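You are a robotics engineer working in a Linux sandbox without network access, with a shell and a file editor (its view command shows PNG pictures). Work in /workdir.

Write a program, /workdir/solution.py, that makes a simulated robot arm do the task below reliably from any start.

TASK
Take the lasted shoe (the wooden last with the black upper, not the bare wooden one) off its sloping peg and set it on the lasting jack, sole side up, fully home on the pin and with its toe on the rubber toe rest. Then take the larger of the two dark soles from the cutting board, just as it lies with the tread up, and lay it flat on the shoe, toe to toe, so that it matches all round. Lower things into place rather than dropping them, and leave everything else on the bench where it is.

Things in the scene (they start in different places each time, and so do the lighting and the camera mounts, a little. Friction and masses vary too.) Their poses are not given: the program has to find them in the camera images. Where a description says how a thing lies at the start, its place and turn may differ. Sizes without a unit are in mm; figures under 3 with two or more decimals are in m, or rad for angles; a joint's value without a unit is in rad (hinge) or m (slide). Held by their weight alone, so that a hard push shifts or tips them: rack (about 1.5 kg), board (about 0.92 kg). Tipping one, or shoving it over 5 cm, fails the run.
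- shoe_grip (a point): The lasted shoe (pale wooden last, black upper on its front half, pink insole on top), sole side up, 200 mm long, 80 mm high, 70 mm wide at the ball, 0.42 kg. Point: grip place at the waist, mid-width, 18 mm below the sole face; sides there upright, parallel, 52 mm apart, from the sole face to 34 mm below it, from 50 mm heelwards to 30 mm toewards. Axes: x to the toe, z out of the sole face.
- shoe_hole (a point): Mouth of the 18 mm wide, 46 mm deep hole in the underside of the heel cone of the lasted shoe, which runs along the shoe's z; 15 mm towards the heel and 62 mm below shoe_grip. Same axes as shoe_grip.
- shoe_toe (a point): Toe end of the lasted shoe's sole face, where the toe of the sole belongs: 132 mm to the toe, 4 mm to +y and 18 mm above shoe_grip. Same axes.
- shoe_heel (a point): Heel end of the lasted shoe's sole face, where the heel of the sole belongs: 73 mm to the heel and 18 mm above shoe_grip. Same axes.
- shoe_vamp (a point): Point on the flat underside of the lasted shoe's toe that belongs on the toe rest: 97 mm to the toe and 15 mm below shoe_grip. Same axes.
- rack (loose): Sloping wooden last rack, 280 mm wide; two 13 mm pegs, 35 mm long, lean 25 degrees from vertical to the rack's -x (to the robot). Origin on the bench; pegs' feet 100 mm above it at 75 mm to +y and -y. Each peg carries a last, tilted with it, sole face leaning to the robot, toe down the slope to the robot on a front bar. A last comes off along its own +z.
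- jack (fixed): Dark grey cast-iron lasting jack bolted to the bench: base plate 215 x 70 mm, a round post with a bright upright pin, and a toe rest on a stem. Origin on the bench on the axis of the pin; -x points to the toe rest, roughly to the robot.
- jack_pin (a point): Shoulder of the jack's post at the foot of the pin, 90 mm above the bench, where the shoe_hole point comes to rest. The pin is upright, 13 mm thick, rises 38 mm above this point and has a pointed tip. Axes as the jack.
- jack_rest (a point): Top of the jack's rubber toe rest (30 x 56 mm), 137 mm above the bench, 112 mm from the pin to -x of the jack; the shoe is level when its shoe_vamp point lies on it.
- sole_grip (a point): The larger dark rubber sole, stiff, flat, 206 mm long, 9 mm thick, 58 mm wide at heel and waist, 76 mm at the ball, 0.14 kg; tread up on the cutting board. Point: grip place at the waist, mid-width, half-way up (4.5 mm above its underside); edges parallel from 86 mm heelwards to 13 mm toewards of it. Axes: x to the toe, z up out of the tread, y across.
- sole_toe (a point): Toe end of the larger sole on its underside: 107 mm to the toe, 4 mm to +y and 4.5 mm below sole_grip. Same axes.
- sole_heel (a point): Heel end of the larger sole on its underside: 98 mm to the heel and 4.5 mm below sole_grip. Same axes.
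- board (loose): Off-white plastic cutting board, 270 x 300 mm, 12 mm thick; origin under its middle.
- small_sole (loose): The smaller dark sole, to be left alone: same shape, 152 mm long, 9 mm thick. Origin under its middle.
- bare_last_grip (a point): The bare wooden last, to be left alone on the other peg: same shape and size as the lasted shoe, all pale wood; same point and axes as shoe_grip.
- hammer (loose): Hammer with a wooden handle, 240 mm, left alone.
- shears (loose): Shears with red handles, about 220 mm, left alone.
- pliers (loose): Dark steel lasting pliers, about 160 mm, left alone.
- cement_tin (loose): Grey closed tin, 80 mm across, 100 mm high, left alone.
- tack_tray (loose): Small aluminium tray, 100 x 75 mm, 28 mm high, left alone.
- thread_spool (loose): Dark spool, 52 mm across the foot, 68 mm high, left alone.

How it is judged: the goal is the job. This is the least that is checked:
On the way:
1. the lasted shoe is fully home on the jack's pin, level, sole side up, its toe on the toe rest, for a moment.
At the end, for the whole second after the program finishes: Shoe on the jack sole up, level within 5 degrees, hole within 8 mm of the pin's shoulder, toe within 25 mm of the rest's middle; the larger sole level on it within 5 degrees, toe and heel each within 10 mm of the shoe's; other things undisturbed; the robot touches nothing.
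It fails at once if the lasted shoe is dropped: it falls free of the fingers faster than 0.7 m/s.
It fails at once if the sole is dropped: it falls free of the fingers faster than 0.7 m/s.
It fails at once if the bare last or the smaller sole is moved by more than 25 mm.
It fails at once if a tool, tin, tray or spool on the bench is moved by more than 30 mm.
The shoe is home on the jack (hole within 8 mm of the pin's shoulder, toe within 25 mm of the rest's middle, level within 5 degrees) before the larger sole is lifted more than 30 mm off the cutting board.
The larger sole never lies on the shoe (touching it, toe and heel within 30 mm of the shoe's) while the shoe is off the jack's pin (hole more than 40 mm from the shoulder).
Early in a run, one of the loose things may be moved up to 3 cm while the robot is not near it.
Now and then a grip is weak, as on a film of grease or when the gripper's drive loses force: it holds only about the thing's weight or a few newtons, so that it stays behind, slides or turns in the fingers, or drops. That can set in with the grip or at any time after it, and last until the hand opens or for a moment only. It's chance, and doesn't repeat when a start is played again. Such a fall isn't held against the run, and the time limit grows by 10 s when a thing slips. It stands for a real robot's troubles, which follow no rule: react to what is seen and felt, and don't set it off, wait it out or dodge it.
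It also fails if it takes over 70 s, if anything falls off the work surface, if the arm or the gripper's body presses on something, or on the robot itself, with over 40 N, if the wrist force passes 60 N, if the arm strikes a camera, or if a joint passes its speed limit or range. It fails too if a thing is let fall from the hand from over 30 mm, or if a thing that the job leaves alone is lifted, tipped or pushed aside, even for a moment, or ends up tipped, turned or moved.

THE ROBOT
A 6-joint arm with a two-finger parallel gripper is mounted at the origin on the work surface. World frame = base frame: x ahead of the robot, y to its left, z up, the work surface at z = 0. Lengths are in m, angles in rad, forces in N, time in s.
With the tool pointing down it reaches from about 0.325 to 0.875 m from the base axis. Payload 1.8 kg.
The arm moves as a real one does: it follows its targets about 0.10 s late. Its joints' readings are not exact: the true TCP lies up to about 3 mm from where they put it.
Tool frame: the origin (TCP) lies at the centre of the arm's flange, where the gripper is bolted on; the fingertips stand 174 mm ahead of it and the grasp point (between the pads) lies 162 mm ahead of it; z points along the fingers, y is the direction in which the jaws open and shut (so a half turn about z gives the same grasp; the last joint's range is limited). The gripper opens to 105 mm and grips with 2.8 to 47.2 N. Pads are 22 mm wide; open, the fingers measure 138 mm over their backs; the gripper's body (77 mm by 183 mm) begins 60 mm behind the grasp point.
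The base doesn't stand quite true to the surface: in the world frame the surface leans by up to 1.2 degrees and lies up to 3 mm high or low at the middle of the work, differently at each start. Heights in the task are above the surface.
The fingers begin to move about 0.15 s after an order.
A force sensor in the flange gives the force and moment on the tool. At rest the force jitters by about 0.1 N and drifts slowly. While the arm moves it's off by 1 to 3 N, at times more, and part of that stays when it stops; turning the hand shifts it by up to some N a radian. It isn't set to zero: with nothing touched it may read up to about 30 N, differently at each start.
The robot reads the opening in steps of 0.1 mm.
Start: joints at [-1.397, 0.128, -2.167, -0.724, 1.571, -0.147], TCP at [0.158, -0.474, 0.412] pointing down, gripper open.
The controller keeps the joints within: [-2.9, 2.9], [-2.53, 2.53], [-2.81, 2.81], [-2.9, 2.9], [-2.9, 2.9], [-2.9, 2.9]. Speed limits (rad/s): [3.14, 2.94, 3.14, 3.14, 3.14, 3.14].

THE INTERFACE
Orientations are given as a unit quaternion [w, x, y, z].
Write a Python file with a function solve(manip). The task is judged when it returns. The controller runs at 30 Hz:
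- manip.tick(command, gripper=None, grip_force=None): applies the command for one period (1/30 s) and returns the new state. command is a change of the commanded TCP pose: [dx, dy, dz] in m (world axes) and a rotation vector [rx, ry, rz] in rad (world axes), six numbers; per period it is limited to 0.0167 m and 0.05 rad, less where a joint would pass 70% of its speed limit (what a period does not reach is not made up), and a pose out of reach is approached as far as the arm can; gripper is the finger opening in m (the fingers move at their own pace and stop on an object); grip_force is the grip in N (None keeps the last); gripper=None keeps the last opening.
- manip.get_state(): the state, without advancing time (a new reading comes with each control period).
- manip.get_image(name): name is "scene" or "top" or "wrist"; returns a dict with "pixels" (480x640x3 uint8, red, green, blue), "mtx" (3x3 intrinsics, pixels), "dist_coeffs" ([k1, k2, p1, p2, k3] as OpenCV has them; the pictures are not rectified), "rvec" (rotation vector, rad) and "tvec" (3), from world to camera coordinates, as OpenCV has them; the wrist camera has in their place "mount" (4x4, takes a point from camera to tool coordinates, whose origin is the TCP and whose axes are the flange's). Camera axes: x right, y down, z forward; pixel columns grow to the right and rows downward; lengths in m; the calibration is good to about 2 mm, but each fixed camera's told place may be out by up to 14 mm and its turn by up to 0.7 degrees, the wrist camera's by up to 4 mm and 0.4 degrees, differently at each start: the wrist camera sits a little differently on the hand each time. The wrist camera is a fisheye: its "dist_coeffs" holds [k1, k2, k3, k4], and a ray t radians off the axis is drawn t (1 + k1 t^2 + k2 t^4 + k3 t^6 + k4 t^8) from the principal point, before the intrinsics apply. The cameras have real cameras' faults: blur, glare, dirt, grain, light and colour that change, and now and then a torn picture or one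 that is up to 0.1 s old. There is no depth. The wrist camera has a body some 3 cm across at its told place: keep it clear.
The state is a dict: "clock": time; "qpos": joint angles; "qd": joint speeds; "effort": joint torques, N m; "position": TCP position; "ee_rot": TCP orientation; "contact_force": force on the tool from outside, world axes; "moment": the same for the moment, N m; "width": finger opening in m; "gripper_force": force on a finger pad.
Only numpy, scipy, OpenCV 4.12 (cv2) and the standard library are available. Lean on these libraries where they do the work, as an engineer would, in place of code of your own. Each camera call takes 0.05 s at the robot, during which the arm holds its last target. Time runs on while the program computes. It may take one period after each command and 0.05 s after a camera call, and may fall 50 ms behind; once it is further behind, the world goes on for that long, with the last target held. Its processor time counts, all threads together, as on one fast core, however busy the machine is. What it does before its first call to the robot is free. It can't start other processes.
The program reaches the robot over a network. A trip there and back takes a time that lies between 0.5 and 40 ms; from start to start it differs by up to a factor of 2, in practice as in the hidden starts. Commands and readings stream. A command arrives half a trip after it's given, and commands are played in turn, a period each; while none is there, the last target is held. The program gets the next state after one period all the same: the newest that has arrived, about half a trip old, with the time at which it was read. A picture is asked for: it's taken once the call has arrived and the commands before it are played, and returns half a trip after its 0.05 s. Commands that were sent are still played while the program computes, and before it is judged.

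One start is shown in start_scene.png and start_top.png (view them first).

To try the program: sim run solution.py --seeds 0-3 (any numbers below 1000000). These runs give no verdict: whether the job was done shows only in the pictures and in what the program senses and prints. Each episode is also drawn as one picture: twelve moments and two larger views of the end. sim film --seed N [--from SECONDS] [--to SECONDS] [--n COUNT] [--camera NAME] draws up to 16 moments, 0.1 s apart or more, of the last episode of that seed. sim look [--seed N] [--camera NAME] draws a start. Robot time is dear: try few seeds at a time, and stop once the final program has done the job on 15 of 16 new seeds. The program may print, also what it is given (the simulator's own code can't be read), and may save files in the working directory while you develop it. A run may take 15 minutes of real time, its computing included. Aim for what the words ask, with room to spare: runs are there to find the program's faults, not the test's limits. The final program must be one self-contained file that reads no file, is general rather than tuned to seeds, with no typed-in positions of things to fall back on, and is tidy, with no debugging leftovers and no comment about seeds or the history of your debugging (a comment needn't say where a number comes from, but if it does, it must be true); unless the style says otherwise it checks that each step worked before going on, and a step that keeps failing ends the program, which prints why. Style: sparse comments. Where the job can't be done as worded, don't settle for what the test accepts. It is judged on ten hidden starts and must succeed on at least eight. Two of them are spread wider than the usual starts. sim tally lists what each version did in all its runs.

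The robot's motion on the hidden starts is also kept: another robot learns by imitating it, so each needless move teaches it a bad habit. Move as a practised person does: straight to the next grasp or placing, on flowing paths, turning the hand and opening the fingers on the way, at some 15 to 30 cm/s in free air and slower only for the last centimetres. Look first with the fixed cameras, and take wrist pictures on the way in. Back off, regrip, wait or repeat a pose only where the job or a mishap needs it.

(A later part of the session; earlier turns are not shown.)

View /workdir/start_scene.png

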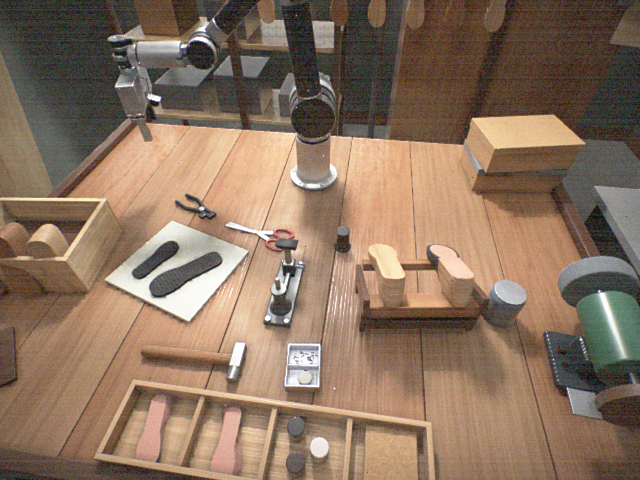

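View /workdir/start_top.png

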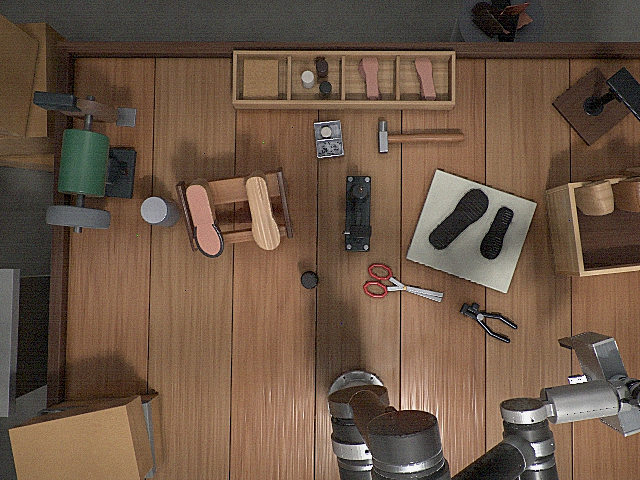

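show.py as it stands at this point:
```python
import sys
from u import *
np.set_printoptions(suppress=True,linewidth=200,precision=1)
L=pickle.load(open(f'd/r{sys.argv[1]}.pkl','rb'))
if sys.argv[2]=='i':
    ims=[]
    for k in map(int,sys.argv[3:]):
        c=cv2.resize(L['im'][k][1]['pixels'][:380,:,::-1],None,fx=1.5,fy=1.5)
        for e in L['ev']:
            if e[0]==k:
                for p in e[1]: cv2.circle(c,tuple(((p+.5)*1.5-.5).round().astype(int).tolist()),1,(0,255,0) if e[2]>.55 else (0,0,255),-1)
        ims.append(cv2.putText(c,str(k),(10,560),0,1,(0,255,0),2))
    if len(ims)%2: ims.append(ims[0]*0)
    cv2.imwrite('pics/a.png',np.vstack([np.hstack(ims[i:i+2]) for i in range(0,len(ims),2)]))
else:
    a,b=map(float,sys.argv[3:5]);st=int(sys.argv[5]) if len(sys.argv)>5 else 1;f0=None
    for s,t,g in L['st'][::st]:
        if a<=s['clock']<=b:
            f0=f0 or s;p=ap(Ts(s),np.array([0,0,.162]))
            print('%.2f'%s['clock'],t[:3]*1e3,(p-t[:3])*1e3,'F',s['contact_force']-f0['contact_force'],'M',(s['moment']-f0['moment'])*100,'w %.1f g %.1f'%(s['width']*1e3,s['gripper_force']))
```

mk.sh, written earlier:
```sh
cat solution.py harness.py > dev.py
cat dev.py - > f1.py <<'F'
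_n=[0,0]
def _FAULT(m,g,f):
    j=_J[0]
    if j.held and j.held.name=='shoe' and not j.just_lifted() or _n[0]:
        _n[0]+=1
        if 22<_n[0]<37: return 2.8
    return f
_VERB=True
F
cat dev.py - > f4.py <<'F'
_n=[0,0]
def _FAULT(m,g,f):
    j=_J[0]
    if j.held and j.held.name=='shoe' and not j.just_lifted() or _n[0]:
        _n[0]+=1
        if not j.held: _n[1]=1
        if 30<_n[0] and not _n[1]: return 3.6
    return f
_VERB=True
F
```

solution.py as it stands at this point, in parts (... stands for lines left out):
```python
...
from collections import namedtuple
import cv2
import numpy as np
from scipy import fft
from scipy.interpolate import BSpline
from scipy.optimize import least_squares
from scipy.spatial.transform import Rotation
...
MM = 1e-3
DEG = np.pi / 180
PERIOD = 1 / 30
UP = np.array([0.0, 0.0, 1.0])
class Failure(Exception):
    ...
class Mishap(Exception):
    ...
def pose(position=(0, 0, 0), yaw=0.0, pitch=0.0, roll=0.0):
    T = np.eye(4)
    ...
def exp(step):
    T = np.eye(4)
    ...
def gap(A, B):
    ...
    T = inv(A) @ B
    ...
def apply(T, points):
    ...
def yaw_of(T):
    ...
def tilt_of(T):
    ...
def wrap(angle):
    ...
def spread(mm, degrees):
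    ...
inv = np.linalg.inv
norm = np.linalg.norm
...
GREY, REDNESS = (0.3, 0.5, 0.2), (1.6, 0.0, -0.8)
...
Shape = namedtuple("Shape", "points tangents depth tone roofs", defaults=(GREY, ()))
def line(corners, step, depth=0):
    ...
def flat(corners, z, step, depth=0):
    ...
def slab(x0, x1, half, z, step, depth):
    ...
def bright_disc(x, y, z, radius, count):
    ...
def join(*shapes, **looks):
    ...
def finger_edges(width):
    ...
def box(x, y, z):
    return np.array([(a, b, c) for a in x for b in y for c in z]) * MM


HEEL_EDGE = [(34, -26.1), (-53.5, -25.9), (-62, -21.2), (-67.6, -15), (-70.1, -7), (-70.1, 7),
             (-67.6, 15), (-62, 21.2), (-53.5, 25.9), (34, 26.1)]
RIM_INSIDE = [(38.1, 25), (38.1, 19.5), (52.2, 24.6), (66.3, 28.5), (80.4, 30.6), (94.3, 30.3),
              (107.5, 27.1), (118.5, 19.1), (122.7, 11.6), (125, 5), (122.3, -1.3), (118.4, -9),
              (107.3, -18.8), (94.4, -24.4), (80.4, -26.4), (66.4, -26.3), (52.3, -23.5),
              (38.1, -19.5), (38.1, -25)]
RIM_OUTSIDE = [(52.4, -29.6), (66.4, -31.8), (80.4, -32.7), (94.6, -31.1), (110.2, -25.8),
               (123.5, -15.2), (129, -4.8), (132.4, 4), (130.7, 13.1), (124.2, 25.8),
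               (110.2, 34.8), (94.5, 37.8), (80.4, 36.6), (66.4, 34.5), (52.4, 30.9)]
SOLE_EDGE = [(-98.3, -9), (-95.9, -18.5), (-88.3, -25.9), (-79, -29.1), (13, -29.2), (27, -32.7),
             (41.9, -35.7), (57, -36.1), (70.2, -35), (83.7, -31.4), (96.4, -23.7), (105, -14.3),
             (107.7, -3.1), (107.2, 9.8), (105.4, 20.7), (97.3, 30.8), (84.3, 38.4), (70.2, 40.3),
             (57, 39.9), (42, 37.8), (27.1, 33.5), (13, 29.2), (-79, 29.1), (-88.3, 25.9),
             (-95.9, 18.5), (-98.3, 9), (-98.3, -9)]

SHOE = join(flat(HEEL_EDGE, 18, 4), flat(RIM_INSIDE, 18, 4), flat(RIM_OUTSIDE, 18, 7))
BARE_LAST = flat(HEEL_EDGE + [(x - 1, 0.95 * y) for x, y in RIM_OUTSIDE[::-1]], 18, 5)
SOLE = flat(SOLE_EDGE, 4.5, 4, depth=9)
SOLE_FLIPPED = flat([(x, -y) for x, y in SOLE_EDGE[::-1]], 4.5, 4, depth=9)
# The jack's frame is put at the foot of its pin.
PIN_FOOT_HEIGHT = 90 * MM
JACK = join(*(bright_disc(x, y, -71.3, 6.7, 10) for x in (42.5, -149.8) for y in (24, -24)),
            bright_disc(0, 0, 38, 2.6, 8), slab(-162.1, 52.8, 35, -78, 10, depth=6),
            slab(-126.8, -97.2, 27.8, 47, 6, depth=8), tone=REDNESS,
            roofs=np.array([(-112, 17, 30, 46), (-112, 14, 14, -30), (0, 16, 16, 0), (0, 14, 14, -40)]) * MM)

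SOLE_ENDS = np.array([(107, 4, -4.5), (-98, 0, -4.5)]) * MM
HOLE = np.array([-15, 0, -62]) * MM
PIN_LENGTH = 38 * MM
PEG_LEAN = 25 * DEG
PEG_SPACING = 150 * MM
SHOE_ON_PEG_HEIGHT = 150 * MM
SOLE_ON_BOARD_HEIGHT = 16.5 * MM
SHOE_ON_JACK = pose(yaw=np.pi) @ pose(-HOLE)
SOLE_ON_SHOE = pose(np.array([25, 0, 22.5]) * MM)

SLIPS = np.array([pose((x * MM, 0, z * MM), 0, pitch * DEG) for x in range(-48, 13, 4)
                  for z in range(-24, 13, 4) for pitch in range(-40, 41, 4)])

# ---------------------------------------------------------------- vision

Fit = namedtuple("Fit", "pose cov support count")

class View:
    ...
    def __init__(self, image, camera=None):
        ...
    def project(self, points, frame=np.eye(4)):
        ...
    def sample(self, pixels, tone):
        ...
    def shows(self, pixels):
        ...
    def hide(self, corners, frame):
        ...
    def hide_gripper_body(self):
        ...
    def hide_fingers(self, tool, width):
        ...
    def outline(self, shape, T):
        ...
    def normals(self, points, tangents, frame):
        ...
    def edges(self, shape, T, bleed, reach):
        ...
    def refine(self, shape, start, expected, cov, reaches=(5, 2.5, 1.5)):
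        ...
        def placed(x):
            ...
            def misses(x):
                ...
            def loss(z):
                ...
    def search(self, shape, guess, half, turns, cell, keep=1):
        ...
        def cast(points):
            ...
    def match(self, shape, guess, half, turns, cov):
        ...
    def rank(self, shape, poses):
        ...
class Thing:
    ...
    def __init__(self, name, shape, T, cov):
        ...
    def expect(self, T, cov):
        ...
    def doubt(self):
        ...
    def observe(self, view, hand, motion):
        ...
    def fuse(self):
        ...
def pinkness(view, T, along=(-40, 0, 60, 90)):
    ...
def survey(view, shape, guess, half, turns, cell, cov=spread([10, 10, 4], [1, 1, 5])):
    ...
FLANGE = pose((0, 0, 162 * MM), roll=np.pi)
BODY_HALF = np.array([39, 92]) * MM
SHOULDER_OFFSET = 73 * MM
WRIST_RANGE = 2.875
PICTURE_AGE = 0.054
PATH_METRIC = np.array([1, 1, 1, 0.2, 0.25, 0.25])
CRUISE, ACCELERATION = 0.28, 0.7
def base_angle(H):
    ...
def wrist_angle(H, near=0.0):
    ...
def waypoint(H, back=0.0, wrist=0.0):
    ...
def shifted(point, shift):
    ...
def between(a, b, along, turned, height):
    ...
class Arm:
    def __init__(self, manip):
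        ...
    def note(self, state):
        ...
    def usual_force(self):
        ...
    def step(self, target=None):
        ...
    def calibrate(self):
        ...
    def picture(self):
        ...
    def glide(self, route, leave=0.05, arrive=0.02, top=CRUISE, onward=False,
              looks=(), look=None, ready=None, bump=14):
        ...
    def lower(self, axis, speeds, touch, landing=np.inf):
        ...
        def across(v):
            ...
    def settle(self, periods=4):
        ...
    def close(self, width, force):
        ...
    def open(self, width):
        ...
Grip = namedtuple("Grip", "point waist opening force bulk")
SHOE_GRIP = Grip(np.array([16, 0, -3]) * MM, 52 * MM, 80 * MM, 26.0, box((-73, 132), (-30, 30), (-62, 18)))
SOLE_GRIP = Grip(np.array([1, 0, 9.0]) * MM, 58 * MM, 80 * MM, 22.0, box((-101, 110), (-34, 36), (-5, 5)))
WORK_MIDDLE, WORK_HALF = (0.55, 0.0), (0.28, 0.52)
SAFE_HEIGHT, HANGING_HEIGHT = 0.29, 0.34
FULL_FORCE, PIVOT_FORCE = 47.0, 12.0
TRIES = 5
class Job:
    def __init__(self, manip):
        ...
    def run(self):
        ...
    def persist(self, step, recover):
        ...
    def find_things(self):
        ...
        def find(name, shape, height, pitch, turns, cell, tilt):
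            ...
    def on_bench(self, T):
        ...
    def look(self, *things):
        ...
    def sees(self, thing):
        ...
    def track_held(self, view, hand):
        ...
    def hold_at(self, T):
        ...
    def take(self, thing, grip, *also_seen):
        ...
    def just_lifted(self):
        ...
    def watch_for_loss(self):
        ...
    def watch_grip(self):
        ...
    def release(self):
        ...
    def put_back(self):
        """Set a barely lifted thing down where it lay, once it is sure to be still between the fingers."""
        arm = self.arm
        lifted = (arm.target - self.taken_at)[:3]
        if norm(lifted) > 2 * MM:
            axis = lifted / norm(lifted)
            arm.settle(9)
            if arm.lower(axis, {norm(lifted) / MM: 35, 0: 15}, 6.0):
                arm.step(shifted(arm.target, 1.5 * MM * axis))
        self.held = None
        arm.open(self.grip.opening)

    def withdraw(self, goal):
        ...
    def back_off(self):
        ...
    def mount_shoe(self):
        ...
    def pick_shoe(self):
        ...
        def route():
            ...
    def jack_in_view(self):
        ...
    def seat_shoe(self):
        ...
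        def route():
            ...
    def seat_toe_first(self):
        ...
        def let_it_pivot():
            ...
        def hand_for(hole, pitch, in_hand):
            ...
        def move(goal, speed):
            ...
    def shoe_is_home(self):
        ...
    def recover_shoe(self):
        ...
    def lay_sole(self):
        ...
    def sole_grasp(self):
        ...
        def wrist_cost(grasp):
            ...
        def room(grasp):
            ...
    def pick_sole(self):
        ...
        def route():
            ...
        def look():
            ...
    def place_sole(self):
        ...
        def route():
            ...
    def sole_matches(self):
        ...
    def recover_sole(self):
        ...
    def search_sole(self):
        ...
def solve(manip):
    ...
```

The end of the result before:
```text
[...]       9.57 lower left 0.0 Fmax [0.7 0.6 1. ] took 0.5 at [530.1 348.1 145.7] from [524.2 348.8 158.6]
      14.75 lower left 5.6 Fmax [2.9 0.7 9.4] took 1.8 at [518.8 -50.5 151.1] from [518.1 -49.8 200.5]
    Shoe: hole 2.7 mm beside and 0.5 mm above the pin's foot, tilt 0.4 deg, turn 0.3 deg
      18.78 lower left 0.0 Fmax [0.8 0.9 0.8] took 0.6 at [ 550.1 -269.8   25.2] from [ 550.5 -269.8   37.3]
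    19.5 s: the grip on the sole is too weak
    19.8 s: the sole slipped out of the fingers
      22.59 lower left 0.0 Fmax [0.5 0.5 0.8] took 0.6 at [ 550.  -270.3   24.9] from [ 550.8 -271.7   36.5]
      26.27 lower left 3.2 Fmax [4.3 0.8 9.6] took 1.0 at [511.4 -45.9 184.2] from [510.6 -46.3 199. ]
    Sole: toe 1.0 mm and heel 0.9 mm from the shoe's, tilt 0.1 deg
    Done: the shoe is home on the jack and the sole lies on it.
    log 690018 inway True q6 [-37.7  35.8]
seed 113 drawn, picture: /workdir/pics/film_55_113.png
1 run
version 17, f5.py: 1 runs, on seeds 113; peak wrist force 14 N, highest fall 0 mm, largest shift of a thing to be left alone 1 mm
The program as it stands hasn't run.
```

```bash
cd /workdir && python3 show.py 690018 f 6.2 7.8 2; python3 show.py 690018 f 19.3 20.6 2
```

```text
6.23 [526.7 350.2 153.6] [ 6.2  0.2 -5.4] F [0. 0. 0.] M [0. 0. 0.] w 51.9 g 26.0
6.30 [524.3 350.1 158.9] [ 7.4 -0.4 -6.2] F [-0.8  0.1 -1. ] M [1.7 4.7 2.7] w 51.9 g 26.0
6.49 [519.3 349.9 169.9] [ 6.7 -1.6 -0.4] F [-0.4  0.4 -0.2] M [1.9 1.1 2.8] w 54.0 g 0.0
6.56 [519.3 349.9 169.9] [ 4.5 -1.4  0.6] F [-0.2  0.2 -1.7] M [0.2 6.2 2.6] w 54.0 g 0.0
6.62 [519.3 349.9 169.9] [ 2.3 -1.2  1.9] F [-0.2 -0.1 -0.9] M [-1.6  6.5  2.8] w 53.7 g 0.0
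6.69 [519.3 349.9 169.9] [ 1.5 -0.8  2.7] F [ 2.8 -0.2 -2.2] M [-14.  -36.2   8.6] w 50.9 g 26.0
6.76 [519.3 349.9 169.9] [ 1.4 -0.8  2.7] F [ 3.8 -0.3 -1.9] M [-11.1 -52.5  10.3] w 50.9 g 26.0
6.83 [520.4 349.6 170.1] [ 0.3 -0.5  2.5] F [ 4.1 -0.7 -1.6] M [-18.6 -61.5  10. ] w 50.9 g 26.0
6.89 [521.9 349.3 170.2] [-1.1 -0.1  2.4] F [5.2 0.1 0.4] M [ -3.5 -97.8  13.5] w 50.9 g 26.0
6.96 [523.3 349.4 170.2] [-2.6 -0.2  2.3] F [6.8 0.8 2.1] M [   7.8 -142.1   17.7] w 50.9 g 26.0
7.03 [524.4 349.4 170.2] [-3.8 -0.3  2. ] F [4.7 0.1 3.9] M [   2.9 -119.9   18.2] w 50.9 g 26.0
7.09 [523.3 349.3 173.3] [-2.5 -0.  -1.2] F [-6.2 -4.2  9.5] M [-72.8  25.5 -14.1] w 50.9 g 26.0
7.16 [522.6 349.2 174.7] [-1.9 -0.  -2.6] F [ 0.1 -1.6  8.1] M [-12.2 -71.7  10.2] w 51.1 g 26.0
7.22 [522.6 349.2 174.7] [-2.3 -0.2 -2.4] F [ 4.1  1.8 -1.4] M [ 44.2 -69.1  25.8] w 50.9 g 26.0
7.29 [522.6 349.2 174.7] [-2.5 -0.3 -2.1] F [ 2.4  1.2 -2.4] M [ 23.6 -25.6  13.2] w 51.2 g 5.0
7.36 [522.6 349.2 174.7] [-2.6 -0.3 -1.9] F [ 0.   0.2 -1. ] M [1.1 4.2 3.4] w 58.6 g 0.0
7.42 [522.6 349.2 174.7] [-2.6 -0.3 -1.9] F [ 0.1  0.2 -0.9] M [0.6 3.7 2.8] w 70.2 g 0.0
7.49 [522.3 349.2 175.4] [-2.3 -0.2 -2.6] F [-0.4  0.1 -1.6] M [-0.7  8.1  3.3] w 77.6 g 0.0
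7.56 [520.7 349.2 178.9] [-0.3  0.1 -5.4] F [ 0.4  0.  -0.4] M [-2.1  2.8  3.7] w 79.3 g 0.0
7.62 [517.9 349.1 185. ] [ 2.5  0.2 -9.5] F [-0.5  0.4 -2.1] M [0.5 7.  1.3] w 79.9 g 0.0
7.69 [514.3 349.  192.6] [  6.3   0.4 -11.2] F [-0.2 -0.6 -2.2] M [1.1 6.  0.2] w 79.9 g 0.0
7.76 [510.1 348.9 201.7] [  9.6   0.  -11.4] F [ 0.4 -0.  -1.3] M [-0.9  1.5  2.1] w 79.9 g 0.0
19.35 [ 552.3 -270.5   32.4] [-0.3 -0.6 -6.8] F [0. 0. 0.] M [0. 0. 0.] w 57.4 g 22.0
19.42 [ 552.2 -270.3   38.4] [  0.1  -0.9 -11.1] F [0.4 0.1 0.6] M [-0.   0.4  0.7] w 57.4 g 22.0
19.48 [ 552.2 -270.    48.3] [  0.3  -1.4 -16.3] F [ 0.7  0.6 -0.4] M [5.3 3.4 3.5] w 59.8 g 0.0
19.55 [ 552.2 -270.    48.3] [ 1.3 -2.  -7.5] F [0.1 0.1 0.2] M [4.8 4.3 3.2] w 59.9 g 0.0
19.62 [ 552.2 -270.    48.3] [ 3.6 -3.5  2.6] F [0.6 0.3 2.2] M [4.3 1.1 1.6] w 59.8 g 0.0
19.68 [ 552.2 -270.    48.3] [ 4.6 -4.2  7.1] F [0.4 0.4 2.1] M [ 3.8  1.  -0.1] w 52.2 g 0.0
19.75 [ 552.1 -270.    58.3] [ 3.6 -3.5 -3.8] F [ 1.3 -0.   2. ] M [-0.   0.1  1.2] w 44.7 g 0.0
19.82 [ 552.  -270.    63.3] [ 0.4 -1.4 -9.7] F [ 0.6  0.1 -0.6] M [3.  4.7 4.3] w 42.6 g 0.0
19.88 [ 552.  -270.    63.3] [-0.2 -1.  -4. ] F [-0.3  0.1  0. ] M [5.9 5.2 1.4] w 42.2 g 0.0
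19.95 [ 552.  -270.    63.3] [ 1.4 -2.   2.5] F [0.6 0.4 1.8] M [1.1 1.  2. ] w 42.3 g 0.0
20.02 [ 552.  -270.    63.3] [ 1.7 -2.3  4.4] F [0.4 0.1 1.6] M [3.6 1.6 0.1] w 49.7 g 0.0
20.08 [ 552.  -270.    63.3] [ 1.3 -2.   4. ] F [ 0.2 -0.2  1.4] M [2.8 2.6 0.4] w 61.3 g 0.0
20.15 [ 552.  -270.    63.3] [ 0.9 -1.7  3.6] F [ 0.6 -0.   0.9] M [1.6 1.9 1.5] w 73.3 g 0.0
20.22 [ 552.  -270.    65.6] [ 0.7 -1.6  1.1] F [0.9 0.1 0.9] M [0.8 1.8 2.3] w 78.3 g 0.0
20.28 [ 552. -270.   71.] [ 0.1 -1.2 -5. ] F [ 0.5 -0.3  0.9] M [-0.4  0.6  2.1] w 79.6 g 0.0
20.35 [ 552.  -270.    78.6] [ -1.3  -0.3 -12.7] F [ 0.4 -0.3  0.4] M [1.3 2.2 2.4] w 79.9 g 0.0
20.42 [ 552. -270.   88.] [ -1.9   0.2 -17.5] F [-0.   0.5  0.2] M [1.9 2.5 3.7] w 79.9 g 0.0
20.48 [ 552.  -270.1   97.7] [ -1.7   0.1 -18.2] F [ 0.5 -0.1  0.8] M [1.7 1.6 3.6] w 79.9 g 0.0
20.55 [ 551.9 -270.1  105.8] [ -1.6   0.1 -15.4] F [ 0.9 -0.7  1.4] M [4.1 1.8 3.7] w 80.1 g 0.0
```

```bash
cd /workdir && python3 - <<'E'
s=open('solution.py').read()
def rep(a,b):
    global s
    assert s.count(a)==1,a
    s=s.replace(a,b)
rep('''        """Set a barely lifted thing down where it lay, once it is sure to be still between the fingers."""
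''','''        """Stop, see how far a barely lifted thing has come along, and set it down where it lay."""
''')
rep("""            axis = lifted / norm(lifted)
            arm.settle(9)
            if arm.lower(axis, {norm(lifted) / MM: 35, 0: 15}, 6.0):
""","""            arm.settle(8)
            self.look()
            axis = lifted / norm(lifted)
            raised = norm(lifted) - max(self.as_taken[2, 3] - self.in_hand[2, 3], 0)
            if raised > 3 * MM and arm.lower(axis, {raised / MM: 35, 0: 15}, 6.0):
""")
rep("for z in range(-24, 13, 4)","for z in range(-32, 9, 4)")
open('solution.py','w').write(s)
E
sh mk.sh; export OMP_NUM_THREADS=1; for f in weakshoe weaksole; do python3 mock.py 2 3 $f; done; echo "_VERB=True" >> f5.py; sim run f5.py --seeds 115 2>&1 | cut -c1-200 | grep -v " jack "; sim tally | tail -2
```

```text
2 far 22.1s [ 0.  0. -1. -0. -0.  0.] q6 2.41 step 0.015 0.045 {} ['5.6 s: the grip on the shoe is too weak']
2 far 22.3s [ 0. -0. -1. -0. -0. -0.] q6 2.41 step 0.015 0.045 {} ['13.7 s: the grip on the sole is too weak']
seed 115: ran (26.86 s, 0.3 s of it while the program computed)
  peaks (forces smoothed over 0.04 s; joint_speed as a share of its limit): {'wrist_N': 7.07, 'joint_speed': 0.61}
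  printed:
      2.77 #2 shoe ok s0.81 n80 [ 481.   332.2  150.4 -160.1   25.2    0.5] -> [ 478.8  332.3  151.7 -159.8   25.    -0.4] d8.2 20ms
      3.43 #3 shoe ok s0.80 n65 [ 475.8  337.1  148.8 -157.5   25.1    0.9] -> [ 477.1  333.8  150.5 -158.2   24.9    0.3] d5.5 16ms
      3.97 #4 shoe ok s0.91 n128 [ 474.1  336.2  148.7 -158.3   25.    -0. ] -> [ 474.6  336.   149.2 -158.2   25.     0.2] d2.9 8ms
      4.36 #5 shoe ok s0.84 n92 [ 473.3  334.3  148.9 -159.4   25.    -0.5] -> [ 473.7  334.2  149.4 -158.8   25.1   -0. ] d2.3 8ms
      5.22 lower left 0.0 Fmax [1.1 0.8 0.9] took 0.5 at [461.4 328.2 141.1] from [455.5 327.1 153.5]
      5.68 #6 held s0.80 n53 [ 14.5   0.    0.5 179.6  -0.1   0. ] 12ms err [ 1.5 -1.8  0.5]
      6.08 #7 held s0.80 n56 [ 12.3   0.  -12.1 179.5  -1.1   0. ] 95ms err [ 3.9  1.6 -3. ]
    6.2 s: the grip on the shoe is too weak
    6.5 s: the shoe slipped out of the fingers
      7.72 #8 shoe ok s0.85 n115 [ 474.   334.4  147.8 -159.3   25.2   -0.4] -> [ 473.9  334.4  148.  -159.3   25.3   -0.4] d2.0 11ms
      7.81 #9 shoe ok s0.84 n114 [ 474.1  334.2  148.  -159.3   25.1    0.1] -> [ 474.   334.3  148.  -159.3   25.2   -0.3] d1.4 12ms
      8.21 #10 shoe ok s0.86 n99 [ 474.   334.1  147.2 -159.3   25.4    0. ] -> [ 473.9  334.2  147.9 -159.3   25.3   -0.2] d1.3 7ms
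      9.07 lower left 0.0 Fmax [0.8 0.4 0.8] took 0.5 at [461.1 328.  138.9] from [455.6 327.2 151.9]
      9.53 #11 held s0.80 n53 [ 15.8   0.    2.1 179.7   0.5   0. ] 7ms err [ 1.3 -1.7  0.1]
      9.93 #12 held s0.79 n52 [ 15.8   0.    1.6 179.6   1.    0. ] 8ms err [ 4.   1.5 -4.2]
      11.22 #13 held s0.80 n53 [ 15.7   0.    0.9 179.9   1.2   0. ] 7ms err [-10.8  19.8   3.4]
      11.52 #14 held s0.80 n53 [  15.7    0.     0.2 -179.9    0.8    0. ] 15ms err [-8.7 18.3  9. ]
      12.04 #15 held s0.80 n53 [  15.6    0.     0.3 -179.9    1.     0. ] 12ms err [-3.7  7.9  8.6]
      14.31 lower left 3.5 Fmax [ 7.4  0.8 11.2] took 2.0 at [547.5 -12.4 147.7] from [546.5 -12.  199.3]
      14.67 #16 shoe ok s0.84 n52 [562.6 -14.  147.  171.5   0.5   0.2] -> [562.6 -14.  147.2 171.5   0.5   0.2] d1.6 15ms
    Shoe: hole 1.3 mm beside and -3.9 mm above the pin's foot, tilt 0.5 deg, turn 0.0 deg
      15.07 #17 shoe ok s0.89 n67 [562.7 -14.4 151.  171.5  -0.    0.2] -> [562.6 -14.  147.8 171.5  -0.    0.2] d1.8 12ms
      15.72 #18 sole ok s1.00 n105 [ 565.5 -175.5   11.  -175.7   -0.1    0.2] -> [ 565.5 -175.3   12.7 -175.7   -0.     0.2] d4.4 12ms
      16.15 #19 sole ok s0.93 n116 [ 566.9 -175.4   18.2 -175.4   -0.2    0.2] -> [ 566.4 -175.3   15.9 -175.5   -0.1    0.2] d2.9 8ms
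      16.58 #20 sole ok s0.96 n91 [ 566.4 -175.4   14.5 -175.5   -0.2    0.2] -> [ 566.4 -175.4   15.  -175.5   -0.1    0.2] d1.8 7ms
      17.38 lower left 0.0 Fmax [0.5 0.7 0.7] took 0.7 at [ 566.  -176.5   25.5] from [ 565.4 -175.4   36.3]
      17.82 #21 held s0.78 n65 [   0.3    0.    -9.3 -179.9   -0.2    0. ] 8ms err [ 0.9 -0.6  0.8]
    18.1 s: the grip on the sole is too weak
    18.4 s: the sole slipped out of the fingers
      19.54 #22 sole ok s0.99 n124 [ 567.5 -175.1   16.3 -175.3   -0.4    0.3] -> [ 567.5 -175.1   16.1 -175.3   -0.3    0.2] d1.9 24ms
      19.63 #23 sole ok s0.99 n124 [ 567.6 -175.    15.8 -175.3   -0.5    0.3] -> [ 567.5 -175.1   16.  -175.3   -0.4    0.2] d1.4 20ms
      19.87 #24 sole ok s0.90 n112 [ 567.6 -175.1   14.9 -175.4   -0.3    0.2] -> [ 567.6 -175.1   15.7 -175.3   -0.4    0.2] d1.2 16ms
      20.32 #25 sole ok s0.89 n85 [ 567.  -175.1   16.2 -175.5   -0.2    0.2] -> [ 567.3 -175.1   15.9 -175.4   -0.3    0.2] d1.0 12ms
      21.16 lower left 0.0 Fmax [1.1 0.6 0.7] took 0.7 at [ 567.1 -174.7   25.9] from [ 566.5 -175.1   36.9]
      21.58 #26 held s0.80 n66 [  0.2   0.   -9.  179.9  -0.2   0. ] 7ms err [1.1 0.8 0.5]
      21.92 #27 held s0.81 n67 [  0.3   0.   -8.9 180.   -0.2   0. ] 7ms err [ 2.3 -0.1 -6.6]
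      23.41 #28 held s0.82 n68 [  0.2   0.   -8.9 180.   -0.1   0. ] 7ms err [ 1.6 -7.8 13.7]
      24.41 lower left 6.1 Fmax [3.4 0.9 7.9] took 0.7 at [538.2  -9.9 182.3] from [537.6 -10.1 194.2]
      25.50 #29 sole ok s0.91 n99 [538.9  -9.9 173.  171.4  -0.4   0.2] -> [538.9  -9.9 173.1 171.4  -0.3   0.2] d1.7 8ms
    Sole: toe 2.0 mm and heel 1.6 mm from the shoe's, tilt 0.3 deg
    log 781170 inway True q6 [-28.9  16.7]
seed 115 drawn, picture: /workdir/pics/film_56_115.png
1 run
version 18, f5.py: 1 runs, on seeds 115; peak wrist force 7 N, highest fall 0 mm, largest shift of a thing to be left alone 0 mm
The program as it stands hasn't run.
```

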